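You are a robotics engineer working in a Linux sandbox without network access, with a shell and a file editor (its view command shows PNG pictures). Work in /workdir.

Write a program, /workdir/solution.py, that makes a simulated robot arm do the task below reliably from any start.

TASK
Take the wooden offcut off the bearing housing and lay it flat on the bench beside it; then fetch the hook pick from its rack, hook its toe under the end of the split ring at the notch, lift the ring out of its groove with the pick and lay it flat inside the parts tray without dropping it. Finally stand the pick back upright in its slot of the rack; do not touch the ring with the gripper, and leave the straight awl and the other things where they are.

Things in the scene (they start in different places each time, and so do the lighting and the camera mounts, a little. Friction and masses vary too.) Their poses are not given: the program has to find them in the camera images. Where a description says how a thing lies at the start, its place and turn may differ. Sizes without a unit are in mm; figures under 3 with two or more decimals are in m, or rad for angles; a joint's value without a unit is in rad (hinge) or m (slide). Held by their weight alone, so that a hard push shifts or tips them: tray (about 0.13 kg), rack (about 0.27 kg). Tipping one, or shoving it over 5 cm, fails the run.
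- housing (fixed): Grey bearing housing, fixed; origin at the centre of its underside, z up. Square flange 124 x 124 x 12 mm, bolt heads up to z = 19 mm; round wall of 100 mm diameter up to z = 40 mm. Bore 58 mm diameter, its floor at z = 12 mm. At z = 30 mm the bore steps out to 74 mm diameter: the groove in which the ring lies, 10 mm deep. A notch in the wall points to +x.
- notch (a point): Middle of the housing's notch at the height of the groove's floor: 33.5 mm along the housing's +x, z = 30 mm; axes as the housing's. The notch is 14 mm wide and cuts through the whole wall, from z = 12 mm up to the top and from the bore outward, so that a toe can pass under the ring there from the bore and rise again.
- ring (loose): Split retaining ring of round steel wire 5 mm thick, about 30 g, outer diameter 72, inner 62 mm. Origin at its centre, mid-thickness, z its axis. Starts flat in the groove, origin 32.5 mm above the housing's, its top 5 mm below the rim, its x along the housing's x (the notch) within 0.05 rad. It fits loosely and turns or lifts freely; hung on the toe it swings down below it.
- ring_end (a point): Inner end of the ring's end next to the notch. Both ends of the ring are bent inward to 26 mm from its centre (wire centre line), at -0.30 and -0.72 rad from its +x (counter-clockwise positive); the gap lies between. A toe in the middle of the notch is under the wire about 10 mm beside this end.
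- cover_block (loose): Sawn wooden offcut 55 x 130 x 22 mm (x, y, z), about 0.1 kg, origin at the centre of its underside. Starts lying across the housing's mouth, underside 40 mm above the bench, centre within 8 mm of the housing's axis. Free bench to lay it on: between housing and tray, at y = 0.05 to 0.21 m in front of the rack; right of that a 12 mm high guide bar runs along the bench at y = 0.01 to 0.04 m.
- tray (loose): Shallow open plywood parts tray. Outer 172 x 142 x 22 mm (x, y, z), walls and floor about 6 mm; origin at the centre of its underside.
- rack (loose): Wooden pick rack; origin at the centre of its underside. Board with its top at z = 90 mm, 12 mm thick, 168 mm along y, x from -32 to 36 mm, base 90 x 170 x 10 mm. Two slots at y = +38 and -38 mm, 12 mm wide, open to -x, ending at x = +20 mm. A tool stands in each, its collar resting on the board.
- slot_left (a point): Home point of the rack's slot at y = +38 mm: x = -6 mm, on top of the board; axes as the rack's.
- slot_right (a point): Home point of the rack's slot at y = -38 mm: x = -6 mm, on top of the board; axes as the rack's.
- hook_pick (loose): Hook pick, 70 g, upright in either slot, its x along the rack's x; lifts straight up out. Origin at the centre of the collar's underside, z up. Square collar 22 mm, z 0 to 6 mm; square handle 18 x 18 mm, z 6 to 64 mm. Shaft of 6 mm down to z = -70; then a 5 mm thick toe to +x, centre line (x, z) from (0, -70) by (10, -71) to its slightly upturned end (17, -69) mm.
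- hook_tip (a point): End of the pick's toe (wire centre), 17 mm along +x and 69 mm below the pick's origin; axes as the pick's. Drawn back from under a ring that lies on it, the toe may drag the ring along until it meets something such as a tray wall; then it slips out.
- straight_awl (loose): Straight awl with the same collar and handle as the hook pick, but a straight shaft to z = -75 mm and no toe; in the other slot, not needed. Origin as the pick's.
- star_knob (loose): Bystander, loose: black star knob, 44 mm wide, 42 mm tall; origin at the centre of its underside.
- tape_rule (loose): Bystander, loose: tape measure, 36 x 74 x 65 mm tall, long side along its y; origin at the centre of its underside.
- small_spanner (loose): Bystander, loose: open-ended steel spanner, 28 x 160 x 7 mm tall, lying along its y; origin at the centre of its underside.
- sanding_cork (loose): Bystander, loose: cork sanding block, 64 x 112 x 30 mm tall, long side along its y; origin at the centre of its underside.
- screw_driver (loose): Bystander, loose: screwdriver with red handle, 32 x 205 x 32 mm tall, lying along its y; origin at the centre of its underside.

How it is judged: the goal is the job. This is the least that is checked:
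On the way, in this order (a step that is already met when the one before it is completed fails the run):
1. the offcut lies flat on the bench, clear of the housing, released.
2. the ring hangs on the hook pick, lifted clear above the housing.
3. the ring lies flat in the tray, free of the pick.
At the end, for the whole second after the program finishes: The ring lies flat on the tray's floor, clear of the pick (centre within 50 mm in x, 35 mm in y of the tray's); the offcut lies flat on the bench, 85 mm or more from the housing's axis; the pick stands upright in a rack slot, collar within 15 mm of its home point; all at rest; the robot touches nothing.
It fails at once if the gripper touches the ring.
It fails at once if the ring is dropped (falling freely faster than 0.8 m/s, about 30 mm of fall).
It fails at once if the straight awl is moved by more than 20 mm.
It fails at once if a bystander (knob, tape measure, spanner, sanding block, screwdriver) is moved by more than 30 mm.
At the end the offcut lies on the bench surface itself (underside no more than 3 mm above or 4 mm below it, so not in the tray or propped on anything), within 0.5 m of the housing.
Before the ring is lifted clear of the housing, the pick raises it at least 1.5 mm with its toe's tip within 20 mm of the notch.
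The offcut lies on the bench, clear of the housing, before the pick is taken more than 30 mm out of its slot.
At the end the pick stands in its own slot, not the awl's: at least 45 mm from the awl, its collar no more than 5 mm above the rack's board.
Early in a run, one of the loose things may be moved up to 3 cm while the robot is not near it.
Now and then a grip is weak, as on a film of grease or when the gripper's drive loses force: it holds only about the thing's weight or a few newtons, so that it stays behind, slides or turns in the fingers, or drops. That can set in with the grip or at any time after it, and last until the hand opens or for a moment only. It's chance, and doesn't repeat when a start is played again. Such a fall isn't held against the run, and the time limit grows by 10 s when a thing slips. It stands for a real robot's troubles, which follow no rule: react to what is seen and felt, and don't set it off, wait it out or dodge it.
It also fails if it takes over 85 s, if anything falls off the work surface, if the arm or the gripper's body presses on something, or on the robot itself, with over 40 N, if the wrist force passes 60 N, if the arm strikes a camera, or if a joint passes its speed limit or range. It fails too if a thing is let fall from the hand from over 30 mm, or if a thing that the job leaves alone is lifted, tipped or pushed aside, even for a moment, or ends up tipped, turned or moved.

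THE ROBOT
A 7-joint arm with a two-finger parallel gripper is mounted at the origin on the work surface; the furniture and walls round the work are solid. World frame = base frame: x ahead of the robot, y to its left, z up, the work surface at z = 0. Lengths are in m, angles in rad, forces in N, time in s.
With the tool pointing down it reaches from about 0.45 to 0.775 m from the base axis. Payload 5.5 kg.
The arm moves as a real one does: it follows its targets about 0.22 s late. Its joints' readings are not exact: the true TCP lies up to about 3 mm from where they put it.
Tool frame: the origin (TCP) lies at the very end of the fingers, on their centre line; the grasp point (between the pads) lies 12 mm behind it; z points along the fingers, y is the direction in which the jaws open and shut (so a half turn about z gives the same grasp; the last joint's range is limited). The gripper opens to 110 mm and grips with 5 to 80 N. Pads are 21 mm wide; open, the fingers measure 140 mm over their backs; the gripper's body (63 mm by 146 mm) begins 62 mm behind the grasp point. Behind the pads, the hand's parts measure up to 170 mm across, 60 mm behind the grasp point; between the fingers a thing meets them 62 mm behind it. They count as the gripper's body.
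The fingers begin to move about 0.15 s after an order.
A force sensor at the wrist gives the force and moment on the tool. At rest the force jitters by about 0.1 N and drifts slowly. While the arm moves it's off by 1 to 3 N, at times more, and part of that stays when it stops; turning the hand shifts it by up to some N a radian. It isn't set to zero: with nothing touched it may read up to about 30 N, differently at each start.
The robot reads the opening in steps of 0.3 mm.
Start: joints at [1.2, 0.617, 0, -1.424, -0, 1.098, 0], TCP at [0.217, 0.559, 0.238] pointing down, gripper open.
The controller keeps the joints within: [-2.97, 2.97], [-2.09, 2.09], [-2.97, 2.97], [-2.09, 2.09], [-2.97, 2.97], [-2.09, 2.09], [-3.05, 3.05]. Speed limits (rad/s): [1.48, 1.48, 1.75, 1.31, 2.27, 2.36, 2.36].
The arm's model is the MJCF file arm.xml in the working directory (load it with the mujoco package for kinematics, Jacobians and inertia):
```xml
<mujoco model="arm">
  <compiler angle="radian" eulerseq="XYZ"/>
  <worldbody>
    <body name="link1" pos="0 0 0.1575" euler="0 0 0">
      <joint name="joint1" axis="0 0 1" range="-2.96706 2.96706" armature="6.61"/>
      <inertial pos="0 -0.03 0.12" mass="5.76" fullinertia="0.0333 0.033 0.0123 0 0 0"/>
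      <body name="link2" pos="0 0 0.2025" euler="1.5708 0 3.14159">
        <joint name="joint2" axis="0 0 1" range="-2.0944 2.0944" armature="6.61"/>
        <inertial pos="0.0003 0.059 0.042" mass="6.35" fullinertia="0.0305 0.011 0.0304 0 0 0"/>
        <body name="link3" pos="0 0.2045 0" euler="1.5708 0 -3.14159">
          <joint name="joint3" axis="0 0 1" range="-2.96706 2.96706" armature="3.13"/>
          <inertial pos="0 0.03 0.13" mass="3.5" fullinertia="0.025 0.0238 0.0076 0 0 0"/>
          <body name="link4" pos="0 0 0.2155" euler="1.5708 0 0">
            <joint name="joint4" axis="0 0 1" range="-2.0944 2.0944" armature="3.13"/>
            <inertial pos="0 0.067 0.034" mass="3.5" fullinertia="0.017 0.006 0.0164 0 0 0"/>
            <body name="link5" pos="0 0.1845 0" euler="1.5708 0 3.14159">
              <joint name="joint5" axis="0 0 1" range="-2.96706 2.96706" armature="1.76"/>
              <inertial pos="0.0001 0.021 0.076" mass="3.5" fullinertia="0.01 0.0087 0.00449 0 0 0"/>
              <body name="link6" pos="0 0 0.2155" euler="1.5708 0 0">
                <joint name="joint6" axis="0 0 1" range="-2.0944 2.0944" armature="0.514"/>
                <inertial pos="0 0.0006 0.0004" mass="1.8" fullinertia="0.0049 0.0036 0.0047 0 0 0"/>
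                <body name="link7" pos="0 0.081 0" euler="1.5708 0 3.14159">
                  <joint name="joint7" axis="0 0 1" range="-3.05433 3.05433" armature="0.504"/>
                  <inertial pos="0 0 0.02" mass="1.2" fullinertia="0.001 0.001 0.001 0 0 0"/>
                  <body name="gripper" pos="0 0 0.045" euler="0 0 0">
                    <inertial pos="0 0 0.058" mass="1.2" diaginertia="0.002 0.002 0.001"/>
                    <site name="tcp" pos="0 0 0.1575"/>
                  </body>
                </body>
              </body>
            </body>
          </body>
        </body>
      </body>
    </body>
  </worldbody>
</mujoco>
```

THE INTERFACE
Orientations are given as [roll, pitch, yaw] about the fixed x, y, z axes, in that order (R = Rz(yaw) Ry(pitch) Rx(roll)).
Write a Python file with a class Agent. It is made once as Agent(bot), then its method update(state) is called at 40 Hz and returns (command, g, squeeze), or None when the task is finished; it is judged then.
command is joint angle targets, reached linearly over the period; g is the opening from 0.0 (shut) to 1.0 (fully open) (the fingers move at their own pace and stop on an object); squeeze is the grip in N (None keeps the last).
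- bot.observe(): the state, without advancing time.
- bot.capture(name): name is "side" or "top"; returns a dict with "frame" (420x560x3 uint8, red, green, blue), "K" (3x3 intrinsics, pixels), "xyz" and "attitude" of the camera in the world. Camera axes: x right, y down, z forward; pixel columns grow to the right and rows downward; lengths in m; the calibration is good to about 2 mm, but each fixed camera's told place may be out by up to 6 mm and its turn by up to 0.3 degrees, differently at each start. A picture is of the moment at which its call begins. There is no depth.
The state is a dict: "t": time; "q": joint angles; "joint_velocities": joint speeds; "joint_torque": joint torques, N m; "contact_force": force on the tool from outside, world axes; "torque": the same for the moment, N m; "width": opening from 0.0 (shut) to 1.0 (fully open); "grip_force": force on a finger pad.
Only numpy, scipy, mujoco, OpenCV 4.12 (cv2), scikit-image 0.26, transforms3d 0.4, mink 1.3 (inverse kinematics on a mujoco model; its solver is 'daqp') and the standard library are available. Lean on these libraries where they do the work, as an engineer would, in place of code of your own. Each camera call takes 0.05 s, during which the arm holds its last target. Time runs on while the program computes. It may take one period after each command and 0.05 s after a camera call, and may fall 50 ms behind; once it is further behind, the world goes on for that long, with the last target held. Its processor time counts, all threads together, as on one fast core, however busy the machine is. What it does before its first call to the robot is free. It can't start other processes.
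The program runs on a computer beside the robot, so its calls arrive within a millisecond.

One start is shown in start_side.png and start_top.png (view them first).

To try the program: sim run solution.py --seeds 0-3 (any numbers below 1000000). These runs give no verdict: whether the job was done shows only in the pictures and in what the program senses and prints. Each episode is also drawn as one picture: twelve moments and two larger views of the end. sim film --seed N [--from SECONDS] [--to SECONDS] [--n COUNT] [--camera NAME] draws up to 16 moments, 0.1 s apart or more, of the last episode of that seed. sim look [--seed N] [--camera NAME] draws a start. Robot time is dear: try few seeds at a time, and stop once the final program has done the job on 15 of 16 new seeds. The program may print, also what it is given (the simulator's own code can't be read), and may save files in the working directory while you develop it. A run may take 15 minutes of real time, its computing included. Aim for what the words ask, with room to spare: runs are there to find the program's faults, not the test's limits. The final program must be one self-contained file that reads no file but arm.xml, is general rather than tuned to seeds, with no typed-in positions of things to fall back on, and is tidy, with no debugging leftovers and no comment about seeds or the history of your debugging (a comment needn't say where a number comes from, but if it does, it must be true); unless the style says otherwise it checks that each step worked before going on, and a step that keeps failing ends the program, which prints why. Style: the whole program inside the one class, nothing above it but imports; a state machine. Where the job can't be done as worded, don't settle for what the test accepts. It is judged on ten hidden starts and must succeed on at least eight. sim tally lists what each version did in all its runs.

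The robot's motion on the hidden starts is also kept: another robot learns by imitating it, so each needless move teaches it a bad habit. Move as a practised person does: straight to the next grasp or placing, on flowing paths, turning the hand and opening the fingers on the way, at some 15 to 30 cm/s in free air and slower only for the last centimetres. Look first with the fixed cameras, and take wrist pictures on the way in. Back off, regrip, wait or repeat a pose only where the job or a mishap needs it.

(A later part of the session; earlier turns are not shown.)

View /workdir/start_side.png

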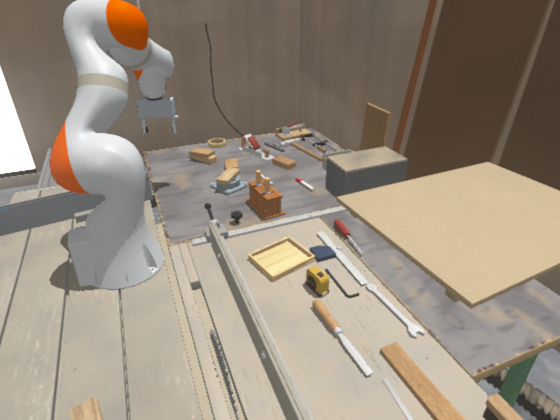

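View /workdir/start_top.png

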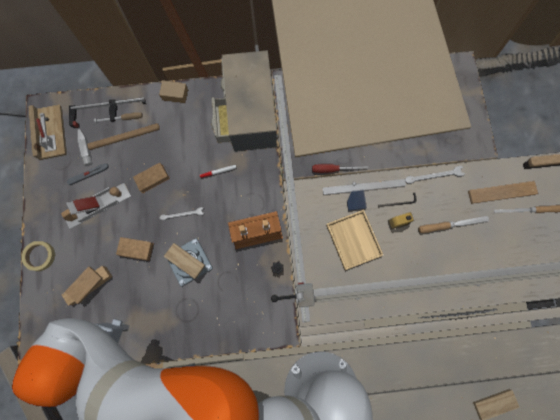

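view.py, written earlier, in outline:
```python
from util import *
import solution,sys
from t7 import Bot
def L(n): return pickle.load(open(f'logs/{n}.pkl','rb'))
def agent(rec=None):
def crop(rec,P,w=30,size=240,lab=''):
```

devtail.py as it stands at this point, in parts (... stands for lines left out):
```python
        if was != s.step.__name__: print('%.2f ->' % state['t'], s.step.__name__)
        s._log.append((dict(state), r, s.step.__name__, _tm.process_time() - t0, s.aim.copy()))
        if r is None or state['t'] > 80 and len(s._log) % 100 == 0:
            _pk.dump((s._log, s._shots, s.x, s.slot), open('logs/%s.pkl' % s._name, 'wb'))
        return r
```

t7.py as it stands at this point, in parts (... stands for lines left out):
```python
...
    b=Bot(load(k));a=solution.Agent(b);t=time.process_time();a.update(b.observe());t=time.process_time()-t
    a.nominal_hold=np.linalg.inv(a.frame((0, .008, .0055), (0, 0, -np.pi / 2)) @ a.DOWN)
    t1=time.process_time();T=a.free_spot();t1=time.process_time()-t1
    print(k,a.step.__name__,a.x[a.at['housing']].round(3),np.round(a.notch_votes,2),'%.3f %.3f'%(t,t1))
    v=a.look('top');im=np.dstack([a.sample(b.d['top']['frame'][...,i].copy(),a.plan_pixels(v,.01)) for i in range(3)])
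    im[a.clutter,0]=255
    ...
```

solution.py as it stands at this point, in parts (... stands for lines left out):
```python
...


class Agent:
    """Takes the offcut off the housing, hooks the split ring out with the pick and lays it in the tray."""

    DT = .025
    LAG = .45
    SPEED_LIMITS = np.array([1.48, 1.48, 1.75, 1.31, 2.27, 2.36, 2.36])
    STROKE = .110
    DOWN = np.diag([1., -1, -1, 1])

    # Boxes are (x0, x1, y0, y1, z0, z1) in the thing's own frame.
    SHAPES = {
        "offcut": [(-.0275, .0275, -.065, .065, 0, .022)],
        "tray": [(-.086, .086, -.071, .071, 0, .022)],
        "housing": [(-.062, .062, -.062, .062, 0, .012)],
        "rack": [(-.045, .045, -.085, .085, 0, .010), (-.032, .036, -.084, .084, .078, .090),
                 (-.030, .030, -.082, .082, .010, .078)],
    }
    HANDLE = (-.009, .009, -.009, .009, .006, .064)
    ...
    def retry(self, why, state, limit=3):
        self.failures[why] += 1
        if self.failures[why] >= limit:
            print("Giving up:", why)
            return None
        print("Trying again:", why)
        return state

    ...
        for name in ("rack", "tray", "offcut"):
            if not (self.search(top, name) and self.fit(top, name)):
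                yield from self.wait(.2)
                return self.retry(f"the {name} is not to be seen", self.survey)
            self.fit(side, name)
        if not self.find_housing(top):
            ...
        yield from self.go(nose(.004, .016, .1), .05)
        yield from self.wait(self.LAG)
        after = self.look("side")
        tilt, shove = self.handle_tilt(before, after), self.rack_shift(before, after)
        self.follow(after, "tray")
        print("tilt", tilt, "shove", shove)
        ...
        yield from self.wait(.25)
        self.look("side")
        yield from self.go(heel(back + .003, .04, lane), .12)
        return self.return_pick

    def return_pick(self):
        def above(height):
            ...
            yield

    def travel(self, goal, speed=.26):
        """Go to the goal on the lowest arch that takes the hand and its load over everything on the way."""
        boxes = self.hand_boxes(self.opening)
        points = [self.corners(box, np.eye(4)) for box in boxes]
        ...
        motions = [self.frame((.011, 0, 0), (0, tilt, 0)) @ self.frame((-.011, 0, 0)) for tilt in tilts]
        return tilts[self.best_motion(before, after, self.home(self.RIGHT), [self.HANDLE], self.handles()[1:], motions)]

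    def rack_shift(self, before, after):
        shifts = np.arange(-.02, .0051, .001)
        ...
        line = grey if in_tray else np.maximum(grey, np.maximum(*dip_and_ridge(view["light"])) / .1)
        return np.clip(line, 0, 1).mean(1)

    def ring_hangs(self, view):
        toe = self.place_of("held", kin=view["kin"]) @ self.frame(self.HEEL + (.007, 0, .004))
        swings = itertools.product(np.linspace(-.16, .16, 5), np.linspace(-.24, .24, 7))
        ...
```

```bash
cd /workdir; cp solution.py old1.py; cat > solution.py <<'E'
import itertools
from collections import Counter, deque

import cv2
import mink
import mujoco
import numpy as np
from scipy.spatial.transform import Rotation


class Agent:
    """Takes the offcut off the housing, hooks the split ring out with the pick and lays it in the tray.

    The states, in their usual order:
        survey, grasp_offcut, nudge_toe, lay_offcut, grasp_pick, hook_ring, lay_ring, return_pick
    and after a loss from the hand, find_offcut or find_pick. Each is a generator that yields once per
    control period and returns the next state, or None to finish.

    The rack hides the pick's toe from both cameras and the two tools look alike. So, while it is in the
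    hand anyway, the offcut's end is slid into the back of the rack, deep enough to meet a toe but short
    of a shaft: the pick's handle nods, the awl is not touched.

    One Kalman filter holds the places of the things, the errors of both cameras and of the joint
    readings, and the pose of the thing in the hand. It is fed with silhouette edges found in the
    "warmth" image, log(red / blue), which shadows hardly change.
    """

    DT = .025
    SETTLE = .45
    SPEED_LIMITS = np.array([1.48, 1.48, 1.75, 1.31, 2.27, 2.36, 2.36])
    STROKE = .110
    DOWN = np.diag([1., -1, -1, 1])

    # Boxes are (x0, x1, y0, y1, z0, z1) in the thing's own frame.
    SHAPES = {
        "offcut": [(-.0275, .0275, -.065, .065, 0, .022)],
        "tray": [(-.086, .086, -.071, .071, 0, .022)],
        "housing": [(-.062, .062, -.062, .062, 0, .012)],
        "rack": [(-.045, .045, -.085, .085, 0, .010), (-.032, .036, -.084, .084, .078, .090),
                 (-.030, .030, -.082, .082, .010, .078)],
    }
    HANDLE = (-.009, .009, -.009, .009, .006, .064)
    HEEL = np.array([0, 0, -.070])  # where the pick's shaft turns into its toe
    LOADS = {"offcut": SHAPES["offcut"][0], "pick": (-.003, .020, -.003, .003, -.074, 0),
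             "ring": (-.020, .030, -.045, .045, -.138, -.065)}
    WIDTHS = {"offcut": .055, "pick": .018}
    LEFT, RIGHT = .038, -.038
    RING_RADIUS = .0335
    TRAY_INSIDE = (.080, .065)

    # The bench is mapped on this grid. Between NEAR and FAR in x it is free of tall furniture.
    GRID = .003
    XS, YS = np.arange(.22, .88, GRID), np.arange(-.50, .68, GRID)
    NEAR, FAR = .29, .845

    # What the filter keeps, with prior standard deviations.
    PRIORS = {
        "top": [.003] * 3 + [.0025] * 3, "side": [.003] * 3 + [.0025] * 3, "arm": [.0012] * 7,
        "rack": [.02, .02, .2], "tray": [.02, .02, .2], "housing": [.02, .02, .2], "offcut": [.02, .02, .2],
        "held": [.02] * 3 + [.003] * 3,
    }

    def __init__(self, bot):
        cv2.setNumThreads(1)
        self.bot = bot
        self.model = mujoco.MjModel.from_xml_path("arm.xml")
        self.data = mujoco.MjData(self.model)
        self.ik = mink.Configuration(self.model)
        self.reach_task = mink.FrameTask("tcp", "site", 1., .3)
        self.posture_task = mink.PostureTask(self.model, [0, 0, .002, 0, .002, 0, 0])
        self.posture_task.set_target(np.zeros(7))
        self.limits = [mink.ConfigurationLimit(self.model, min_distance_from_limits=.02)]
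        ball = np.array([p for p in itertools.product((-1., 0., 1.), repeat=3) if any(p)])
        self.ball = ball / np.linalg.norm(ball, axis=1)[:, None]

        ends = np.cumsum([len(prior) for prior in self.PRIORS.values()])
        self.at = {name: np.arange(end - len(prior), end) for (name, prior), end in zip(self.PRIORS.items(), ends)}
        self.x = np.zeros(ends[-1])
        self.cov = np.diag(np.concatenate(list(self.PRIORS.values())) ** 2)

        self.offcut_z = .040
        self.clutter = np.zeros((len(self.YS), len(self.XS)), bool)
        self.notch_votes = {"top": np.zeros(4), "side": np.zeros(4)}
        self.tool_looks = {}
        self.slot = None  # the pick's slot, once known
        self.held, self.nominal_hold, self.dangling = None, np.eye(4), False
        self.ring_laid = False
        self.failures = Counter()

        self.state = bot.observe()
        self.q = np.array(self.state["q"])
        self.aim = self.encode(self.kinematics(self.q)[0])
        self.trail = deque([self.q] * 12, 12)
        self.wrenches = deque([np.r_[self.state["contact_force"], self.state["torque"]]], 24)
        self.opening, self.squeeze = self.STROKE, 30
        self.step = self.survey()

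    def update(self, state):
        self.state = state
        self.wrenches.append(np.r_[state["contact_force"], state["torque"]])
        if self.held and not self.holds(self.held):
            self.halt()
            self.step = self.find_offcut() if self.held == "offcut" else self.find_pick()
            self.held = None
        while True:
            try:
                next(self.step)
                break
            except StopIteration as done:
                if done.value is None:
                    return None
                self.step = done.value()
        self.trail.append(self.q)
        command = np.average(self.trail, 0, np.hanning(len(self.trail) + 2)[1:-1])
        return command, self.opening / self.STROKE, self.squeeze

    def retry(self, why, state, limit=3):
        self.failures[why] += 1
        if self.failures[why] >= limit:
            print("Giving up:", why)
            return None
        print("Trying again:", why)
        return state

    # ------------------------------------------------------------------ states

    def survey(self):
        top, side = self.look("top"), self.look("side")
        for name in ("rack", "tray", "offcut", "housing"):
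            covers = self.solids("offcut") if name == "housing" else []
            if not (self.search(top, name) and self.fit(top, name, covers)):
                yield from self.wait(.2)
                return self.retry(f"the {name} is not to be seen", self.survey)
            self.fit(side, name, covers)
        self.tool_looks = {slot: self.tool_look(side, slot) for slot in (self.LEFT, self.RIGHT)}
        self.map_clutter(top)
        return self.grasp_offcut

    def grasp_offcut(self):
        """Grip it a little behind its middle, so that its front end (-y) can reach into the rack."""
        grasp = self.frame((0, .008, .0055), (0, 0, -np.pi / 2)) @ self.DOWN
        if abs(self.twist(self.place_of("offcut") @ grasp)) > np.pi / 2:
            self.x[self.at["offcut"][2]] += np.pi

        def above(height):
            return self.frame((0, 0, height)) @ self.place_of("offcut") @ grasp

        self.opening = .088 if self.offcut_z else .074
        yield from self.travel(above(.07))
        if self.follow(self.look("side"), "offcut"):
            yield from self.go(above(.05), .15)
            yield from self.wait(.2)
        yield from self.go(above(.02), .15)
        yield from self.go(above(0), .08, guard="push")
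        yield from self.close_on("offcut", 30)
        top = self.look("top")
        self.follow(top, "rack")
        self.follow(top, "tray")
        self.map_clutter(top)
        yield from self.wait(.1)
        if not self.holds("offcut"):
            return self.find_offcut
        self.take("offcut", grasp, lambda x: self.place_of("offcut", x), free=[1, 2])
        yield from self.go(above(.06), .15)
        self.fit(self.look("side"), "held")
        return self.nudge_toe if self.slot is None else self.lay_offcut

    def nudge_toe(self):
        """Swoop the offcut's front end in behind one tool and watch whether its handle nods."""
        def nose(x, z, pitch, y):
            end = self.frame((x, y, z), (0, -pitch, 0)) @ self.frame(turn=(0, 0, -np.pi / 2))
            return self.place_of("rack") @ end @ self.frame((0, .065, 0))

        def hand(x, z, pitch):
            return self.hand_for(nose(x, z, pitch, slot))

        def overreach(y):
            return max(self.FAR, *(self.corners(self.LOADS["offcut"], nose(*stage, y))[:, 0].max() for stage in swoop))

        hover = (.060, .125, .7)
        swoop = [(.058, .058, .7), (.039, .036, .52), (.028, .021, .3), (.022, .016, .1)]
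        unclear = "the nudge does not tell the pick from the awl"
        slots = sorted((self.RIGHT, self.LEFT), key=overreach)
        slot, other = slots[::-1] if self.failures[unclear] % 2 else slots

        yield from self.travel(hand(*hover))
        yield from self.go(hand(.059, .090, .7), .09)
        side, top = self.look("side"), self.look("top")
        if self.follow(side, "rack"):
            self.halt()
            return self.retry("the rack is not where it was", self.nudge_toe)
        if self.offcut_slip(side, top) > .015 or self.grip_is_weak():
            self.halt()
            self.dangling = True
            yield from self.go(self.frame((0, 0, .06)) @ self.decode(self.aim), .15)
            return self.retry("the offcut slips in the fingers", self.lay_offcut)

        stages = []
        for stage in swoop:
            stages.append(stage)
            clear = yield from self.go(hand(*stage), .08, guard="push")
            if not clear:
                break
        if clear:
            before = self.look("side")
            clear = yield from self.go(hand(.003, .016, .1), .05, guard="push")
            yield from self.wait(self.SETTLE)
            after = self.look("side")
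            nod = self.handle_nod(before, after, slot, other)
            clear = clear and abs(self.rack_shift(side, after)) < .003
            self.follow(after, "tray")
            self.vote_for_notch(after)
        for stage in stages[::-1]:
            yield from self.go(hand(*stage), .11)
        yield from self.go(hand(*hover), .15)

        side, top = self.look("side"), self.look("top")
        self.follow(side, "rack")
        slip = self.offcut_slip(side, top)
        self.dangling = slip > .015
        if slip > .008:
            return self.retry("the offcut slips in the fingers", self.lay_offcut)
        if not clear or not (abs(nod) < .035 or nod > .055):
            return self.retry(unclear, self.nudge_toe)
        self.slot = slot if nod > .055 else other
        return self.lay_offcut

    def lay_offcut(self):
        if self.dangling:
            self.forget("held", 0)
        spot = self.free_spot()
        if spot is None:
            return self.retry("there is no room on the bench for the offcut", None, limit=1)

        def above(height, ahead=0.):
            return self.hand_for(spot @ self.frame((0, -ahead, height)))

        if self.dangling:
            # Its front end hangs down: stand that on the bench and let it pivot flat in a light grip.
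            yield from self.travel(above(.09, .07))
            self.squeeze = 5
            for height, ahead in ((.07, .055), (.05, .02), (.02, .003)):
                yield from self.go(above(height, ahead), .08, guard="push")
        else:
            yield from self.travel(above(.06))
            yield from self.go(above(.02), .15)
            self.squeeze = 10
        yield from self.go(above(.0008), .06, guard="push")
        yield from self.release(.068)
        self.offcut_z, self.dangling = 0., False
        self.forget("offcut", (spot[0, 3], spot[1, 3], self.heading(spot)))
        side = self.look("side")
        self.vote_for_notch(side)
        yield from self.rise(.05)
        if self.follow(side, "offcut") is None:
            yield from self.wait(self.SETTLE)
            if self.follow(self.look("side"), "offcut") is None:
                return self.find_offcut
        return self.grasp_offcut if self.slot is None else self.grasp_pick

    def grasp_pick(self):
        grasp = self.frame((0, 0, .022), (0, 0, np.pi)) @ self.DOWN

        def above(height):
            return self.frame((0, 0, height)) @ self.home(self.slot) @ grasp

        self.opening = .046
        yield from self.travel(above(.07))
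        yield from self.go(above(.015), .13)
        yield from self.go(above(0), .07, guard="push")
        yield from self.close_on("pick", 20)
        top = self.look("top")
        self.follow(top, "tray")
        self.fit(top, "housing")
        self.vote_for_notch(top)
        yield from self.wait(.1)
        if not self.holds("pick"):
            return self.find_pick
        self.take("pick", grasp, lambda x: self.home(self.slot, x), free=[0, 2])
        yield from self.go(above(.11), .15)
        if self.pick_slip(self.look("side")) or self.grip_is_weak():
            self.halt()
            return self.retry("the pick slips in the fingers", self.seat_pick)
        return self.hook_ring

    def hook_ring(self):
        """Down the bore, out along the notch under the wire, and straight up."""
        blocked = "the toe does not find the notch"
        quarter, aside = self.notch_guesses()[self.failures[blocked]]
        notch = self.place_of("housing") @ self.frame(turn=(0, 0, quarter * np.pi / 2))

        def heel(x, z):
            return self.hand_for(notch @ self.frame((x, .001 + aside, z) - self.HEEL))

        yield from self.travel(heel(-.003, .075))
        yield from self.go(heel(-.003, .045), .1)
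        if self.pick_slip(self.look("side")) or self.grip_is_weak():
            self.halt()
            yield from self.go(heel(-.003, .075), .1)
            return self.retry("the pick slips in the fingers", self.return_pick)
        if not ((yield from self.go(heel(-.003, .021), .06, guard="touch"))
                and (yield from self.go(heel(.025, .021), .05, guard="touch"))
                and (yield from self.wait(.15, guard="touch"))):
            yield from self.go(heel(-.003, self.heel_height()), .05)
            yield from self.go(heel(-.003, .075), .1)
            return self.retry(blocked, self.return_pick)
        yield from self.go(heel(.025, .045), .05)
        yield from self.go(heel(.025, .135), .1)
        if not self.ring_hangs(self.look("side")):
            yield from self.wait(self.SETTLE)
            if not self.ring_hangs(self.look("side")):
                return self.retry("the ring does not hang on the toe", self.hook_ring)
        return self.lay_ring

    def lay_ring(self):
        """Stand the ring near a wall of the tray, lean it over, then draw back until the wall strips it off."""
        def heel(x, z, lane):
            return self.hand_for(lane @ self.frame((x, 0, z) - self.HEEL))

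        def effort(lane):
            ends = [self.encode(heel(x, .07, lane)) for x in (0, .1)]
            cramped = sum(max(0, .43 - end[1]) + .1 * max(0, abs(end[5]) - 2.6) for end in ends)
            return abs(ends[0][5] - self.aim[5]) + 100 * cramped

        lane = min((self.place_of("tray") @ self.frame(turn=(0, 0, k * np.pi / 2))
                    @ self.frame((-self.TRAY_INSIDE[k % 2], 0, 0)) for k in range(4)), key=effort)
        yield from self.travel(heel(.004, .115, lane), .18, load="ring")
        yield from self.go(heel(.006, .095, lane), .08)
        self.pick_slip(self.look("side"))
        yield from self.go(heel(.008, .073, lane), .08)
        for x, z in ((.030, .069), (.052, .0645), (.072, .056), (.088, .042), (.097, .027), (.099, .0135)):
            if not (yield from self.go(heel(x, z, lane), .065, guard="push")):
                self.x[self.at["held"][2]] -= self.heel_height() - .0095  # the toe is on the floor
        yield from self.go(heel(.056, .0135, lane), .07)
        centre, _ = self.ring_in_tray(self.look("side"), lane, (0, .15))
        back = max(.029, (centre or 0) - .022)
        yield from self.go(heel(back, .0135, lane), .07)
        yield from self.wait(.25)
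        yield from self.go(heel(back + .003, .035, lane), .12)
        yield from self.go(heel(back + .003, .12, lane), .16)

        side = self.look("side")
        self.pick_slip(side)
        on_toe = np.arcsin(np.clip((self.heel_height() - .004) / (2 * self.RING_RADIUS), .3, 1))
        left_at, slope = self.ring_in_tray(side, lane, (0, on_toe - .1, on_toe))
        if left_at is None and centre is None:
            return self.retry("the ring does not hang on the toe", self.hook_ring)
        if left_at is None or slope:
            return self.retry("the ring does not come off the toe", self.lay_ring)
        self.ring_laid = True
        return self.return_pick

    def return_pick(self):
        yield from self.travel(self.hand_for(self.frame((0, 0, .105)) @ self.home(self.slot)))
        return self.seat_pick

    def seat_pick(self):
        """Lower the pick through its slot and let go; if the ring is still to do, grip it afresh."""
        missed = "the pick does not go into its slot"
        aside = (0, .003, -.003)[self.failures[missed]]

        def above(height):
            return self.hand_for(self.home(self.slot) @ self.frame((0, aside, height)))

        for height, speed in ((.06, .07), (.015, .12), (.001, .05)):
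            if self.heel_height() > .020 + height and not (yield from self.go(above(height), speed, guard="push")):
                if self.heel_height() > .07:
                    yield from self.go(above(.105), .1)
                    self.follow(self.look("side"), "rack")
                    return self.retry(missed, self.return_pick)
                break
        yield from self.release(.046)
        yield from self.rise(.09)
        yield from self.wait(self.SETTLE)
        if not self.tool_stands(self.look("side"), self.slot):
            return self.retry("the pick does not stand in its slot", None, limit=1)
        return None if self.ring_laid else self.grasp_pick

    def find_offcut(self):
        """Look for a lost offcut: from where the hand is, and failing that with the arm swung aside."""
        lost_at = self.decode(self.aim)[:3, 3]
        self.opening, self.dangling = .074, False
        yield from self.wait(.2)
        yield from self.rise(max(.03, .2 - self.aim[2]))
        yield from self.wait(self.SETTLE)
        found = self.rediscover_offcut(lost_at, self.look("side"))
        if not found:
            yield from self.travel(self.decode((self.aim[0] + (.8 if self.aim[0] < .3 else -.8), .52, .25, 0, 0, 0)))
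            yield from self.wait(self.SETTLE)
            found = self.rediscover_offcut(lost_at, self.look("top"), self.look("side"))
        if not found:
            return self.retry("the offcut is lost and not to be seen lying flat", None, limit=1)
        return self.retry("the offcut does not stay in the hand", self.grasp_offcut)

    def find_pick(self):
        self.opening = .046
        yield from self.wait(.2)
        yield from self.rise(max(.03, .2 - self.aim[2]))
        yield from self.wait(self.SETTLE)
        if not self.tool_stands(self.look("side"), self.slot):
            return self.retry("the pick has fallen outside its slot", None, limit=1)
        return None if self.ring_laid else self.retry("the pick does not stay in the hand", self.grasp_pick)

    # ------------------------------------------------------------------ geometry

    @staticmethod
    def frame(xyz=(0, 0, 0), turn=(0, 0, 0)):
        T = np.eye(4)
        T[:3, :3] = cv2.Rodrigues(np.array(turn, float))[0]
        T[:3, 3] = xyz
        return T

    @staticmethod
    def apply(T, points):
        return np.asarray(points) @ T[:3, :3].T + T[:3, 3]

    @staticmethod
    def heading(T):
        return np.arctan2(T[1, 0], T[0, 0])

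    @staticmethod
    def circle(radius, z, angles):
        return np.stack(np.broadcast_arrays(radius * np.cos(angles), radius * np.sin(angles), z), -1)

    @staticmethod
    def lattice(xs, ys, zs):
        return np.stack(np.meshgrid(xs, ys, zs), -1).reshape(-1, 3)

    def corners(self, box, T):
        return self.apply(T, list(itertools.product(box[0:2], box[2:4], box[4:6])))

    def home(self, slot, x=None):
        return self.place_of("rack", x) @ self.frame((-.006, slot, .090))

    def handle(self, slot):
        return self.corners(self.HANDLE, self.home(slot))

    def solids(self, name):
        return [self.corners(box, self.place_of(name)) for box in self.SHAPES[name]]

    @staticmethod
    def hand_boxes(opening):
        """The gripper's body and its two fingers, in the tool frame."""
        half = opening / 2
        return [(-.032, .032, -.085, .085, -.16, -.070), (-.011, .011, half, half + .016, -.075, 0),
                (-.011, .011, -half - .016, -half, -.075, 0)]

    # ------------------------------------------------------------------ motion

    def kinematics(self, q):
        self.data.qpos[:] = q
        mujoco.mj_kinematics(self.model, self.data)
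        mujoco.mj_comPos(self.model, self.data)
        T, jac = np.eye(4), np.zeros((6, 7))
        T[:3, :3], T[:3, 3] = self.data.site_xmat[0].reshape(3, 3), self.data.site_xpos[0]
        mujoco.mj_jacSite(self.model, self.data, jac[:3], jac[3:], 0)
        return T, jac

    def encode(self, T):
        """A hand pose as (bearing, radius, height, tilt about x, tilt about y, twist); moves are straight in these."""
        axis = np.cross((0, 0, -1), T[:3, 2])
        tilt = axis / np.sinc(np.arcsin(min(1, np.linalg.norm(axis))) / np.pi)
        bearing = np.arctan2(T[1, 3], T[0, 3])
        twist = (bearing - self.heading(self.frame(turn=-tilt) @ T)) % (2 * np.pi) - np.pi
        return np.array([bearing, np.hypot(T[0, 3], T[1, 3]), T[2, 3], tilt[0], tilt[1], twist])

    def decode(self, pose):
        bearing, radius, height, tilt_x, tilt_y, twist = pose
        tilted = self.frame(self.circle(radius, height, bearing), (tilt_x, tilt_y, 0))
        return tilted @ self.frame(turn=(0, 0, bearing + np.pi - twist)) @ self.DOWN

    def twist(self, T):
        return self.encode(T)[5]

    def solve(self, pose):
        """Joint targets that put the true hand at the pose."""
        offsets = self.x[self.at["arm"]]
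        self.ik.update(self.q + offsets)
        self.reach_task.set_target(mink.SE3.from_matrix(self.decode(pose)))
        for _ in range(2):
            velocity = mink.solve_ik(self.ik, [self.reach_task, self.posture_task], 1., "daqp", 1e-6,
                                     limits=self.limits)
            self.ik.integrate_inplace(velocity, 1.)
        return self.ik.q - offsets

    def go(self, goal, speed, guard=None):
        """Move the aim to the goal. The arm follows later, so legs run into each other. False if stopped by contact."""
        calm, goal = np.median(self.wrenches, 0), self.encode(goal)
        while True:
            rest = goal - self.aim
            seconds = max(np.linalg.norm(rest[:3] * (self.aim[1], 1, 1)) / speed,
                          np.linalg.norm(rest[3:5]) / .8, abs(rest[5]) / 1.5)
            ticks = max(1, np.ceil(seconds / self.DT - 1e-6))
            q = self.solve(self.aim + rest / ticks)
            haste = np.max(np.abs(q - self.q) / self.SPEED_LIMITS) / (.75 * self.DT)
            if haste > 1:
                ticks, q = ticks * haste, self.q + (q - self.q) / haste
            self.aim, self.q = self.aim + rest / ticks, q
            yield
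            if self.stopped_by(guard, calm):
                return False
            if ticks == 1:
                return True

    def wait(self, seconds, guard=None):
        calm = np.median(self.wrenches, 0)
        for _ in range(round(seconds / self.DT)):
            yield
            if self.stopped_by(guard, calm):
                return False
        return True

    def stopped_by(self, guard, calm):
        """Halt on contact. "push" heeds the force; "touch" also the moment, which tells of a light sideways touch."""
        force, moment = np.linalg.norm((self.wrenches[-1] - calm).reshape(2, 3), axis=1)
        contact = guard is not None and (force > 8 or guard == "touch" and moment > .4)
        if contact:
            self.halt()
        return contact

    def halt(self):
        self.q = np.array(self.state["q"])
        self.trail.extend([self.q] * len(self.trail))
        self.aim = self.encode(self.hand(self.x, self.kinematics(self.q)))

    def rise(self, height):
        yield from self.go(self.frame((0, 0, height)) @ self.decode(self.aim), .2)

    def travel(self, goal, speed=.26, load=None):
        """Go to the goal on the lowest arch that takes the hand and its load over everything on the way."""
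        parts = [(box, np.eye(4)) for box in self.hand_boxes(self.opening)]
        if self.dangling:
            parts.append(((-.05, .05, -.028, .028, 0, .075), np.eye(4)))
        if self.held:
            parts.append((self.LOADS[load or self.held], self.in_hand()))
        points = np.vstack([self.apply(T, self.lattice(np.linspace(*box[0:2], 3), np.linspace(*box[2:4], 4), box[4:6]))
                            for box, T in parts])
        share = np.linspace(0, 1, 25)
        path = self.aim + share[:, None] * (self.encode(goal) - self.aim)
        to_rack = np.linalg.inv(self.place_of("rack"))
        for pose in path[1:-1]:
            x, y, z = self.apply(to_rack @ self.decode(pose), points).T
            floor = np.where((np.abs(x) < .06) & (np.abs(y) < .11), .11, .05)
            floor[(np.abs(x + .006) < .04) & (np.abs(y) < .08)] = .175
            pose[2] += max(0, np.max(floor - z))
        i = 0
        while i < len(share) - 1:
            slopes = (path[i + 1:, 2] - path[i, 2]) / (share[i + 1:] - share[i])
            i += 1 + np.flatnonzero(slopes > slopes.max() - 1e-6)[-1]
            yield from self.go(self.decode(path[i]), speed)

    def close_on(self, name, squeeze):
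        yield from self.wait(.3)
        self.squeeze = squeeze
        while self.opening > self.WIDTHS[name] - .012:
            self.opening -= .15 * self.DT
            yield
        yield from self.wait(.05)

    def release(self, opening):
        yield from self.wait(.35, guard="push")
        self.held, self.opening = None, opening
        yield from self.wait(.25)

    def holds(self, name):
        return abs(self.state["width"] * self.STROKE - self.WIDTHS[name]) < .005

    def grip_is_weak(self):
        return self.state["grip_force"] < self.squeeze / 2

    def heel_height(self):
        return self.apply(self.place_of("held", kin=self.kinematics(self.state["q"])), self.HEEL)[2]

    # ------------------------------------------------------------------ filter

    def hand(self, x, kin):
        """The true pose of the hand, given the pose and Jacobian at the joint readings."""
        T, jac = kin
        error = jac @ x[self.at["arm"]]
        true = self.frame(turn=error[3:]) @ T
        true[:3, 3] = T[:3, 3] + error[:3]
        return true

    def in_hand(self, x=None):
        offset = (self.x if x is None else x)[self.at["held"]]
        return self.nominal_hold @ self.frame(offset[:3], offset[3:])

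    def hand_for(self, T):
        return T @ np.linalg.inv(self.in_hand())

    def place_of(self, name, x=None, kin=None):
        x = self.x if x is None else x
        if name == "held":
            return self.hand(x, kin) @ self.in_hand(x)
        along, across, yaw = x[self.at[name]]
        return self.frame((along, across, self.offcut_z if name == "offcut" else 0), (0, 0, yaw))

    def forget(self, name, value, sigma=None):
        i = self.at[name]
        self.x[i] = value
        self.cov[i, :] = self.cov[:, i] = 0
        self.cov[i, i] = np.square(self.PRIORS[name] if sigma is None else sigma)

    def jacobian(self, f, x, names):
        value = f(x)
        jac = np.zeros((len(value), len(x)))
        for i in np.concatenate([self.at[name] for name in names]):
            nudged = x.copy()
            nudged[i] += 1e-6
            jac[:, i] = (f(nudged) - value) * 1e6
        return value, jac

    def posterior(self, x, residual, jac, weight):
        """Mean and covariance given weighted residuals that were linearised at x."""
        gain = jac.T * weight
        cov = np.linalg.inv(np.linalg.inv(self.cov) + gain @ jac)
        return self.x - cov @ gain @ (residual + jac @ (self.x - x)), cov

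    def take(self, name, grasp, place, free):
        """The jaws centre and square a thing; along its two free axes it stays where it stood."""
        self.held, self.nominal_hold = name, np.linalg.inv(grasp)
        self.forget("held", 0, [.02 if axis in free else .0003 for axis in range(3)] + [.003] * 3)
        kin = self.kinematics(self.state["q"])
        residual, jac = self.jacobian(lambda x: (np.linalg.inv(place(x)) @ self.place_of("held", x, kin))[free, 3],
                                      self.x, ["offcut", "rack", "held", "arm"])
        self.x, self.cov = self.posterior(self.x, residual, jac, np.full(2, .0005 ** -2))

    # ------------------------------------------------------------------ pictures

    def look(self, camera):
        state = self.bot.observe()
        return self.make_view(camera, self.bot.capture(camera), state)

    def make_view(self, camera, shot, state):
        rgb = shot["frame"].astype(np.float32) + 4
        kin = self.kinematics(state["q"])
        shoulder, elbow, wrist, flange = (self.data.body(body).xpos + radius * self.ball for body, radius in
                                          (("link2", .10), ("link4", .09), ("link6", .085), ("gripper", .055)))
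        robot = [np.vstack(pair) for pair in ((shoulder, elbow), (elbow, wrist), (wrist, flange))]
        robot += [self.corners(box, kin[0]) for box in self.hand_boxes(state["width"] * self.STROKE)]
        return dict(camera=camera, K=np.array(shot["K"]), xyz=np.array(shot["xyz"]), kin=kin, robot=robot,
                    R=Rotation.from_euler("xyz", shot["attitude"]).as_matrix(),
                    warmth=np.log(rgb[..., 0] / rgb[..., 2]), light=np.log(rgb[..., 1]))

    def project(self, view, points, x=None):
        error = (self.x if x is None else x)[self.at[view["camera"]]]
        p = (points - view["xyz"] - error[:3]) @ (cv2.Rodrigues(error[3:])[0] @ view["R"])
        return p[..., :2] / p[..., 2:] * np.diag(view["K"])[:2] + view["K"][:2, 2]

    @staticmethod
    def sample(image, pixels):
        grid = pixels.reshape(len(pixels), -1, 2).astype(np.float32)
        values = cv2.remap(image, grid, None, cv2.INTER_LINEAR, borderMode=cv2.BORDER_REPLICATE)
        return values.reshape(pixels.shape[:-1])

    def cover(self, view, solids):
        """An image that is 1 on and just beside the convex solids."""
        mask = np.zeros(view["warmth"].shape, np.uint8)
        for solid in solids:
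            cv2.fillConvexPoly(mask, cv2.convexHull(np.round(16 * self.project(view, solid)).astype(np.int32)), 1,
                               shift=4)
        return cv2.dilate(mask, cv2.getStructuringElement(cv2.MORPH_CROSS, (3, 3)))

    def hidden(self, view, name, covers=()):
        """Where the outline of the named thing can't be trusted to show."""
        solids = view["robot"] + [self.handle(self.LEFT), self.handle(self.RIGHT)] + list(covers)
        if name != "rack" and view["camera"] == "side":
            solids += self.solids("rack")
        return self.cover(view, solids)

    def plan_pixels(self, view, z):
        X, Y = np.meshgrid(self.XS, self.YS)
        return self.project(view, np.dstack([X, Y, np.full_like(X, z)]))

    def plan_cells(self, points):
        return (points[..., :2] - (self.XS[0], self.YS[0])) / self.GRID

    # ------------------------------------------------------------------ finding things by their outlines

    def outline(self, view, T, boxes, mask=None, x=None):
        """Points on the silhouette of the boxes placed at T, in their own frame, with outward image normals."""
        hulls, points, normals, owner = [], [], [], []
        for k, box in enumerate(boxes):
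            solid = self.corners(box, T)
            pixels = self.project(view, solid, x)
            order = cv2.convexHull(pixels.astype(np.float32), returnPoints=False)[:, 0]
            pixels, solid = pixels[order], solid[order]
            edges = np.roll(pixels, -1, 0) - pixels
            spans = np.linalg.norm(edges, axis=1)
            outward = edges[:, ::-1] * (1, -1) / spans[:, None]
            hulls.append((outward, (pixels * outward).sum(1)))
            for a, b, normal, span in zip(solid, np.roll(solid, -1, 0), outward, spans):
                along = np.arange(1, span - .9)[:, None] / span
                points.append(a + along * (b - a))
                normals.append(np.tile(normal, (len(along), 1)))
                owner += [k] * len(along)
        points, normals, owner = np.vstack(points), np.vstack(normals), np.array(owner)
        pixels = self.project(view, points, x)
        free = np.ones(len(points), bool) if mask is None else self.sample(mask, pixels) == 0
        for k, (outward, offset) in enumerate(hulls):
            free &= (owner == k) | ((pixels @ outward.T - offset).max(1) > .5)
        return self.apply(np.linalg.inv(T), points[free]), normals[free]

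    def outline_scores(self, views, name, poses_for, shifts, covers=()):
        """Share of the outline that lies on edges, for each pose from poses_for(view) and each shift in its frame."""
        contrast = {"rack": .4, "housing": -.15}.get(name, .15)
        total = count = 0
        for view in views:
            mask, matches, seen = self.hidden(view, name, covers), [], []
            for T in poses_for(view):
                points, normals = (part[::2] for part in self.outline(view, T, self.SHAPES[name]))
                pixels = self.project(view, self.apply(T, shifts[:, None] + points))
                drop = self.sample(view["warmth"], pixels - normals) - self.sample(view["warmth"], pixels + normals)
                shows = self.sample(mask, pixels) == 0
                matches.append((np.clip(drop / contrast, -.3, 1) * shows).sum(1))
                seen.append(shows.sum(1))
            total, count = total + np.array(matches), count + np.array(seen)
        return total / (count + 6)

    def scan(self, views, name, centre, yaws, radius, step, covers=()):
        """Restart a thing's estimate at its best-matching place about the centre; return the score."""
        span = np.arange(-radius, radius + step / 2, step)
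        shifts = self.lattice(span, span, [0])
        poses = [self.frame((*centre[:2], self.place_of(name)[2, 3]), (0, 0, yaw)) for yaw in yaws]
        scores = self.outline_scores(views, name, lambda view: poses, shifts, covers)
        i, j = np.unravel_index(scores.argmax(), scores.shape)
        self.forget(name, (*self.apply(poses[i], shifts[j])[:2], yaws[i]))
        return scores[i, j]

    def fit(self, view, name, covers=(), reaches=(4, 2.5, 2)):
        """Feed a thing's silhouette to the filter, if enough of it matches. Reaches are search widths in pixels."""
        names = [view["camera"], name] + (["arm"] if name == "held" else [])
        boxes = self.SHAPES[self.held if name == "held" else name]
        warmth = -view["warmth"] if name == "housing" else view["warmth"]
        shrink = .22 if name == "rack" else .08  # edges of the warmth image lie this many pixels inside
        mask, x = self.hidden(view, name, covers), self.x
        for reach in reaches:
            T = self.place_of(name, x, view["kin"])
            points, normals = self.outline(view, T, boxes, mask, x)
            if len(points) < 15:
                return False
            pixels = self.project(view, self.apply(T, points), x)
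            steps = np.arange(-reach - 1.5, reach + 1.51, .25)
            profile = self.sample(warmth, pixels[:, None] + steps[:, None] * normals[:, None])
            drop, steps = profile[:, :-6] - profile[:, 6:], steps[3:-3]
            peak = 3 + np.argmax((drop * np.exp(-.5 * (steps / reach) ** 2))[:, 3:-3], 1)
            height = drop[np.arange(len(peak)), peak]
            mass = np.clip(drop - height[:, None] / 2, 0, None) * (np.abs(steps - steps[peak, None]) < 1.6) + 1e-9
            misfit = offset = (mass * steps).sum(1) / mass.sum(1) + shrink
            _, jac = self.jacobian(lambda x: (normals * self.project(
                view, self.apply(self.place_of(name, x, view["kin"]), points), x)).sum(1), x, names)
            for scale in (reach, 1, .6):
                better, cov = self.posterior(x, -offset, jac, (height > .05) / (1 + (misfit / scale) ** 2) ** 2)
                misfit = offset - jac @ (better - x)
            x = better
        if np.mean((height > .05) & (np.abs(misfit) < 1)) < .55:
            return False
        self.x, self.cov = x, cov
        return True

    def rectangles(self, plan, levels, size):
        """Warm blobs of the plan that look like a rectangle of the given size, as (misfit, x, y, yaw)."""
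        found = []
        for level in levels:
            mask = cv2.morphologyEx((plan > level).astype(np.uint8), cv2.MORPH_OPEN, np.ones((3, 3)))
            for contour in cv2.findContours(mask, cv2.RETR_EXTERNAL, cv2.CHAIN_APPROX_SIMPLE)[0]:
                area = cv2.contourArea(contour)
                if area < .5 * size[0] * size[1] / self.GRID ** 2:
                    continue
                (u, v), (a, b), angle = cv2.minAreaRect(contour)
                if (a > b) != (size[0] > size[1]):
                    a, b, angle = b, a, angle - 90
                misfit = np.abs(np.log((np.array([a, b]) + .5) * self.GRID / size)).sum() + 1 - area / (a * b)
                if misfit < .45:
                    yaw = np.radians((angle + 90) % 180 - 90)
                    found.append((misfit, self.XS[0] + u * self.GRID, self.YS[0] + v * self.GRID, yaw))
        return found

    def search(self, top, name):
        """A first guess of a thing's place in the whole top picture. The housing is sought under the offcut."""
        if name == "housing":
            yaws = np.linspace(-np.pi / 4, np.pi / 4, 12, endpoint=False)
            return self.scan([top], name, self.x[self.at["offcut"]], yaws, .036, .004, self.solids("offcut")) > .1
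        z, size, levels = {"rack": (.050, (.098, .172), np.arange(.5, .9, .08)),
                           "tray": (.012, (.176, .146), np.arange(.16, .5, .04)),
                           "offcut": (.052, (.057, .132), np.arange(.12, .46, .03))}[name]
        plan = self.sample(top["warmth"], self.plan_pixels(top, z))
        plan -= np.percentile(plan[::4, ::4], 30)

        def doubt(rectangle):
            """Unlike other wooden blocks, the offcut has the housing's cool grey on both flanks."""
            misfit, x, y, yaw = rectangle
            flanks = self.apply(self.frame((x, y, 0), (0, 0, yaw)), self.lattice((-.045, .045), (-.02, 0, .02), [0]))
            return misfit + 3 * (name == "offcut") * self.sample(plan, self.plan_cells(flanks)).mean()

        found = self.rectangles(plan, levels, size)
        if found:
            self.forget(name, min(found, key=doubt)[1:])
        return bool(found)

    def follow(self, view, name):
        """Find a loose thing again near its last place. True if it has moved, False if not, None if it isn't seen."""
        x, cov, old = self.x.copy(), self.cov.copy(), self.x[self.at[name]]
        showing, whole = (len(self.outline(view, self.place_of(name), self.SHAPES[name], mask)[0])
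                          for mask in (self.hidden(view, name), None))
        found = showing > .4 * whole
        if found:
            self.scan([view], name, old, old[2] + np.linspace(-.2, .2, 5), .04, .005)
            found = self.fit(view, name, reaches=(3, 2))
        if found and np.linalg.norm((self.x[self.at[name]] - old) * (1, 1, .035)) > .0045:
            return True
        self.x, self.cov = x, cov
        return False if found else None

    def rediscover_offcut(self, near, *views):
        """Seek the offcut about a point: on the bench, on the housing, or leaning between the two."""
        yaws = np.linspace(0, np.pi, 20, endpoint=False)
        housing, guesses = self.x[self.at["housing"]][:2], []
        for self.offcut_z, centre, radius in ((0., near, .13), (.018, housing, .09), (.040, housing, .035)):
            if np.linalg.norm(centre[:2] - near[:2]) < .2:
                score = self.scan(views, "offcut", centre, yaws, radius, .005)
                distance = np.linalg.norm(self.x[self.at["offcut"]][:2] - housing)
                if self.offcut_z == (.040 if distance < .045 else .018 if distance < .09 else 0):
                    guesses.append((score, self.offcut_z, self.x[self.at["offcut"]]))
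        if not guesses:
            return False
        score, self.offcut_z, place = max(guesses, key=lambda guess: guess[0])
        self.forget("offcut", place)
        return score > (.7 if len(views) == 1 else .5) and any([self.fit(view, "offcut") for view in views])

    # ------------------------------------------------------------------ checks

    def offcut_slip(self, *views):
        """Measure the offcut's pose in the fingers anew; return how far its front end has strayed."""
        pads = self.frame((0, .008, .014))
        pivots = [pads @ self.frame(turn=(angle, 0, 0)) @ np.linalg.inv(pads) for angle in np.arange(-3, 16) * .1]
        shifts = self.lattice([0], np.arange(-8, 9) * .004, np.arange(-3, 2) * .004)
        scores = self.outline_scores(views, "offcut", lambda view: [
            self.place_of("held", kin=view["kin"]) @ pivot for pivot in pivots], shifts)
        strays = np.array([np.linalg.norm(self.apply(pivot, shifts + (0, -.065, 0)) - (0, -.065, 0), axis=1)
                           for pivot in pivots])
        if scores.max() > scores[strays < .010].max() + .1:
            return max(.016, strays.flat[scores.argmax()])
        was, loose = self.in_hand(), self.at["held"][1:4]
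        self.cov[loose, loose] += np.square([.002, .001, .04])
        if not any([self.fit(view, "held") for view in views]):
            return np.inf
        return np.linalg.norm(self.apply(self.in_hand(), (0, -.065, 0)) - self.apply(was, (0, -.065, 0)))

    def pick_slip(self, side):
        """True if the handle's lower end shows that the pick has slid down; the estimate is then put right."""
        T = self.place_of("held", kin=side["kin"])
        toward = (side["xyz"] - T[:3, 3]) * (1, 1, 0)
        toward /= np.linalg.norm(toward)
        heights = np.arange(.0115, -.045, -.001)
        face = self.apply(T, self.lattice([0], [0], heights))[:, None] + .010 * toward + np.outer(
            (-.005, 0, .005), np.cross(toward, (0, 0, 1)))
        warmth = self.sample(side["warmth"], self.project(side, face)).mean(1)
        wooden = warmth > np.median(self.tool_looks[self.slot]) - .27
        slid = .006 - heights[np.argmin(wooden)]
        if not wooden[0] or slid < .0045:
            return False
        self.x[self.at["held"][2]] -= slid
        return True

    def tool_look(self, side, slot):
        return self.sample(side["warmth"], self.project(side, self.apply(
            self.home(slot), self.lattice([0], [0], np.linspace(.020, .058, 8)))))

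    def tool_stands(self, side, slot):
        return np.mean(np.abs(self.tool_look(side, slot) - self.tool_looks[slot]) < .2) > .8

    def best_motion(self, before, after, T, boxes, mask, motions):
        """Index of the motion of the boxes at T that best carries their edges from one picture to the other."""
        points, normals = self.outline(before, T, boxes, mask)
        across = np.linspace(-1.5, 1.5, 7)[:, None] * normals[:, None]

        def profile(view, T):
            return self.sample(view["warmth"], self.project(view, self.apply(T, points))[:, None] + across)

        costs = []
        for motion in motions:
            change = profile(after, T @ motion) - profile(before, T)
            slope = change[:, 2:] - change[:, :-2]
            costs.append(np.mean(np.minimum((change[:, 1:-1] ** 2).mean(1), .04)
                                 + np.minimum((slope ** 2).mean(1), .02)))
        return np.argmin(costs)

    def handle_nod(self, before, after, slot, other):
        """The angle by which a tool has tipped about the back edge of its collar."""
        angles = np.arange(-6, 21) * .01
        motions = [self.frame((.011, 0, 0), (0, angle, 0)) @ self.frame((-.011, 0, 0)) for angle in angles]
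        mask = self.cover(after, [self.handle(other)])
        return angles[self.best_motion(before, after, self.home(slot), [self.HANDLE], mask, motions)]

    def rack_shift(self, before, after):
        shifts = np.arange(-20, 6) * .001
        motions = [self.frame((shift, 0, 0)) for shift in shifts]
        mask = self.hidden(after, "rack")
        return shifts[self.best_motion(before, after, self.place_of("rack"), self.SHAPES["rack"], mask, motions)]

    def vote_for_notch(self, view):
        """The flange gives four places for the notch; it shows as a narrow dark or light break in the rim."""
        radii = np.array([.040, .043, .046])[:, None, None]
        angles = np.arange(4)[:, None] * np.pi / 2 + np.linspace(-.016, .016, 17) / radii
        rim = self.apply(self.place_of("housing"), self.circle(radii, .040, angles))
        light = self.sample(view["light"], self.project(view, rim)).mean(0)
        sides, middle = (light[:, :3].mean(1), light[:, -3:].mean(1)), light[:, 5:12]
        votes = np.maximum(np.minimum(*sides) - middle.min(1), middle.max(1) - np.maximum(*sides))
        self.notch_votes[view["camera"]] = np.maximum(self.notch_votes[view["camera"]], votes)

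    def notch_guesses(self):
        """Quarter turns of the flange and sideways offsets, in the order in which to try them."""
        twists = np.abs([self.twist(self.hand_for(self.place_of("housing") @ self.frame(turn=(0, 0, k * np.pi / 2))))
                         for k in range(4)])
        votes = 2 * self.notch_votes["top"] + self.notch_votes["side"] - .05 * twists
        first, second = np.argsort(-votes)[:2]
        if votes[first] - votes[second] < .15:
            return [(first, 0), (second, 0), (first, .005)]
        return [(first, 0), (first, .005), (first, -.005)]

    def wire_lines(self, view, poses):
        """Points on the ring at each pose, and how clearly a thin grey line, or any thin line, shows at each."""
        wire = self.circle(self.RING_RADIUS, 0, np.linspace(0, 2 * np.pi, 32, endpoint=False))
        points = wire @ poses[:, :3, :3].transpose(0, 2, 1) + poses[:, None, :3, 3]
        pixels = self.project(view, points)
        along = np.roll(pixels, -1, 1) - np.roll(pixels, 1, 1)
        aside = 2 * along[..., ::-1] * (1, -1) / np.linalg.norm(along, axis=2, keepdims=True)

        def trough(image):
            flanks = np.minimum(self.sample(image, pixels - aside), self.sample(image, pixels + aside))
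            return flanks - self.sample(image, pixels)

        grey = np.clip(trough(view["warmth"]) / .15, 0, 1)
        shaded = np.clip(np.maximum(trough(view["light"]), trough(-view["light"])) / .1, 0, 1)
        return points, grey, np.maximum(grey, shaded)

    def ring_hangs(self, side):
        toe = self.place_of("held", kin=side["kin"]) @ self.frame(self.HEEL + (.007, 0, .004))
        shifts = np.array([self.frame(shift) for shift in self.lattice((-.002, .002), [0], (-.002, .002))])
        swings = np.array([self.frame(turn=turn) for turn in
                           self.lattice(np.linspace(-.16, .16, 5), np.linspace(-.24, .24, 7), [0])])
        twists = np.array([self.frame(turn=(0, 0, turn)) for turn in np.linspace(-.6, .6, 7)])
        hanging = self.frame((0, 0, -self.RING_RADIUS), (0, np.pi / 2, 0))
        poses = toe @ shifts[:, None, None] @ swings[:, None] @ twists @ hanging
        return self.wire_lines(side, poses.reshape(-1, 4, 4))[2].mean(1).max() > .3

    def ring_in_tray(self, side, lane, slopes):
        """Distance from the lane's wall and slope of a ring that rests on the tray's floor; None twice if none does."""
        places = self.lattice(np.arange(.030, .11, .0025), np.arange(-.024, .025, .003), slopes)
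        poses = np.array([self.frame((x, y, .0085 + self.RING_RADIUS * np.sin(slope)), (0, -slope, 0))
                          for x, y, slope in places])
        points, grey, _ = self.wire_lines(side, lane @ poses)
        sight = side["xyz"] - points
        at_rim = points + sight * np.maximum(.024 - points[..., 2:], 0) / sight[..., 2:]
        at_rim = self.apply(np.linalg.inv(self.place_of("tray")), at_rim)[..., :2]
        shows = (np.abs(at_rim) < np.add(self.TRAY_INSIDE, .003)).all(2)
        scores = (grey * shows).sum(1) / (shows.sum(1) + 4)
        distance, _, slope = places[scores.argmax()]
        return (distance, slope) if scores.max() > .35 else (None, None)

    # ------------------------------------------------------------------ room on the bench

    def map_clutter(self, top):
        """Mark the cells that something small, or something warm in colour, stands on, where the arm lets them show."""
        pixels = self.plan_pixels(top, .01)
        light, warmth = self.sample(top["light"], pixels), self.sample(top["warmth"], pixels)
        clutter = ((cv2.morphologyEx(light, cv2.MORPH_BLACKHAT, np.ones((21, 21))) > .36)
                   | (cv2.morphologyEx(light - warmth, cv2.MORPH_TOPHAT, np.ones((15, 15))) > .27)
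                   | (warmth > np.percentile(warmth[::4, ::4], 30) + .4))
        clutter = cv2.morphologyEx(clutter.astype(np.uint8), cv2.MORPH_OPEN, np.ones((2, 2))) > 0
        behind_arm = self.sample(cv2.dilate(self.cover(top, top["robot"]), np.ones((13, 13))), pixels) > 0
        self.clutter = np.where(behind_arm, self.clutter, clutter)

    def free_spot(self):
        """A pose for the offcut with room all round, by choice on the free strip of bench and near the housing."""
        X, Y = np.meshgrid(self.XS, self.YS)
        guide_bar = np.abs(Y - .025) < .017
        taken, tall = (self.clutter | guide_bar | (X < self.NEAR)).astype(np.uint8), np.zeros(X.shape, np.uint8)
        for name, plan in (("housing", taken), ("tray", taken), ("rack", taken), ("rack", tall)):
            cells = np.round(self.plan_cells(self.solids(name)[0])).astype(np.int32)
            cv2.fillConvexPoly(plan, cv2.convexHull(cells), 1)
        X, Y = X[::2, ::2], Y[::2, ::2]
        room, headroom = (self.GRID * cv2.distanceTransform(1 - plan, cv2.DIST_L2, 3)[::2, ::2]
                          for plan in (taken, tall))
        from_housing = np.hypot(X - self.x[self.at["housing"][0]], Y - self.x[self.at["housing"][1]])
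        allowed = (np.abs(np.hypot(X, Y) - .555) < .115) & (from_housing < .47)
        dislike = .03 * from_housing + .08 * np.maximum(np.abs(Y - .13) - .08, 0)
        body, *fingers = (self.corners(box, np.linalg.inv(self.in_hand())) for box in self.hand_boxes(.068))
        low_parts = [self.corners(self.LOADS["offcut"], np.eye(4)), np.vstack(fingers)]

        def least(field, solids, T):
            kernel = np.zeros((35, 35), np.uint8)
            for solid in solids:
                cells = np.round(self.apply(T, solid)[:, :2] / (2 * self.GRID)).astype(np.int32) + 17
                cv2.fillConvexPoly(kernel, cv2.convexHull(cells), 1)
            return cv2.erode(field, kernel)

        best, spot = -np.inf, None
        for turn in np.linspace(-np.pi / 2, np.pi / 2, 12, endpoint=False):
            T = self.frame(turn=(0, 0, self.heading(self.place_of("rack")) - np.pi / 2 + turn))
            gap = np.minimum(least(room, low_parts, T), least(headroom, [body], T))
            value = np.where(allowed & (gap > .008), np.minimum(gap, .03) - dislike - .004 * abs(turn), -np.inf)
            if value.max() > best:
                best, spot = value.max(), self.frame((X.flat[value.argmax()], Y.flat[value.argmax()], 0)) @ T
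        return spot
E
cat > devtail.py <<'E'


import pickle as _pk, time as _tm
_Base = Agent
class Agent(_Base):
    def __init__(s, bot):
        s._log, s._shots, s._name, s._notes, s._t0, s._fault = [], [], None, [], 0, None
        super().__init__(bot)
        for n in ('offcut_slip', 'pick_slip', 'handle_nod', 'rack_shift', 'ring_hangs', 'ring_in_tray', 'tool_stands', 'follow', 'rediscover_offcut', 'stopped_by', 'notch_guesses'):
            s._wrap(n)
    def _wrap(s, n):
        f = getattr(s, n)
        def g(*a):
            r = f(*a)
            if n == 'stopped_by' and not r or n == 'follow' and r is False or n == 'pick_slip' and not r: return r
            v = ' '.join('%s/%g' % q for q in r) if n == 'notch_guesses' else np.round(r, 4) if isinstance(r, float) else tuple(None if q is None else round(float(q), 3) for q in r) if isinstance(r, tuple) else r
            s._notes.append('%.1f %s%s=%s' % (s.state['t'], n, '(%s %s)' % (a[0]['camera'], a[1]) if n == 'follow' else '', v))
            return r
        setattr(s, n, g)
    def make_view(s, camera, shot, state):
        if s._name is None:
            s._name = '%05d' % (abs(shot['xyz'][0] * 1e7 + shot['xyz'][1] * 1e8) % 100000); print('LOG', s._name)
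        s._shots.append((camera, shot, dict(state), s.x.copy(), s.cov.copy(), s.step.__name__, s.nominal_hold, s.held, s.offcut_z))
        return super().make_view(camera, shot, state)
    def update(s, state):
        was = s.step.__name__; t0 = _tm.process_time()
        r = super().update(state)
        if was != s.step.__name__: s._t0 = state['t']; s._notes.append('[%.1f %s]' % (state['t'], s.step.__name__))
        if r is not None and 'FAULT' in globals(): r = FAULT(s, state, r)
        s._log.append((dict(state), r, s.step.__name__, _tm.process_time() - t0, s.aim.copy()))
        if r is None or len(s._log) % 200 == 0 and state['t'] > 75:
            print('; '.join(s._notes))
            _pk.dump((s._log, s._shots, s.x, s.slot), open('logs/%s.pkl' % s._name, 'wb'))
        return r
E
sed -i "s/print(k,a.step.__name__,a.x\[a.at\['housing'\]\].round(3),np.round(a.notch_votes,2)/print(k,a.step.__name__,a.x[a.at['housing']].round(3),T[:2,3].round(2)/" t7.py; python t7.py
cat > t13.py <<'E'
from view import *
import glob,time
for f in sorted(glob.glob('logs/*')):
    n=f[5:-4];log,shots,x,slot=L(n)
    S=[r for r in shots if r[0]=='side'];N=[r for r in shots if r[5]=='nudge_toe'];a=agent(N[1]);V=lambda r:a.make_view(*r[:3])
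    t=time.time();s=n+' slip %.4f (%.3f)'%(a.offcut_slip(V(N[1]),V(N[2])),time.time()-t)
    s+=' nod %.2f shift %.3f'%(a.handle_nod(V(N[4]),V(N[5]),a.RIGHT,a.LEFT),a.rack_shift(V(N[1]),V(N[5])))
    a.tool_looks={q:a.tool_look(V(S[0]),q) for q in(a.LEFT,a.RIGHT)};a.slot=slot
    s+=' stands %s / out %s'%(a.tool_stands(V(S[-1]),slot),[bool(a.tool_stands(V(r),slot)) for r in S if r[5]=='lay_ring'][-1:])
    for r in [r for r in S if r[5] in('lay_ring','return_pick')][1:-1]:
        a=agent(r);v=a.make_view(*r[:3]);T=a.place_of('held',kin=v['kin'])
        if r[5]=='lay_ring':lane=max([a.place_of("tray") @ a.frame(turn=(0, 0, k * np.pi / 2)) @ a.frame((-half, 0, 0)) for k, half in enumerate((.080, .065, .080, .065))],key=lambda l:l[:3,0]@T[:3,0])
        t=time.time();s+=' %s'%[q and round(float(q),3) for q in a.ring_in_tray(v,lane,(0,.15,.35,.7))]
    print(s,'%.3f'%(time.time()-t))
E
python t13.py
```

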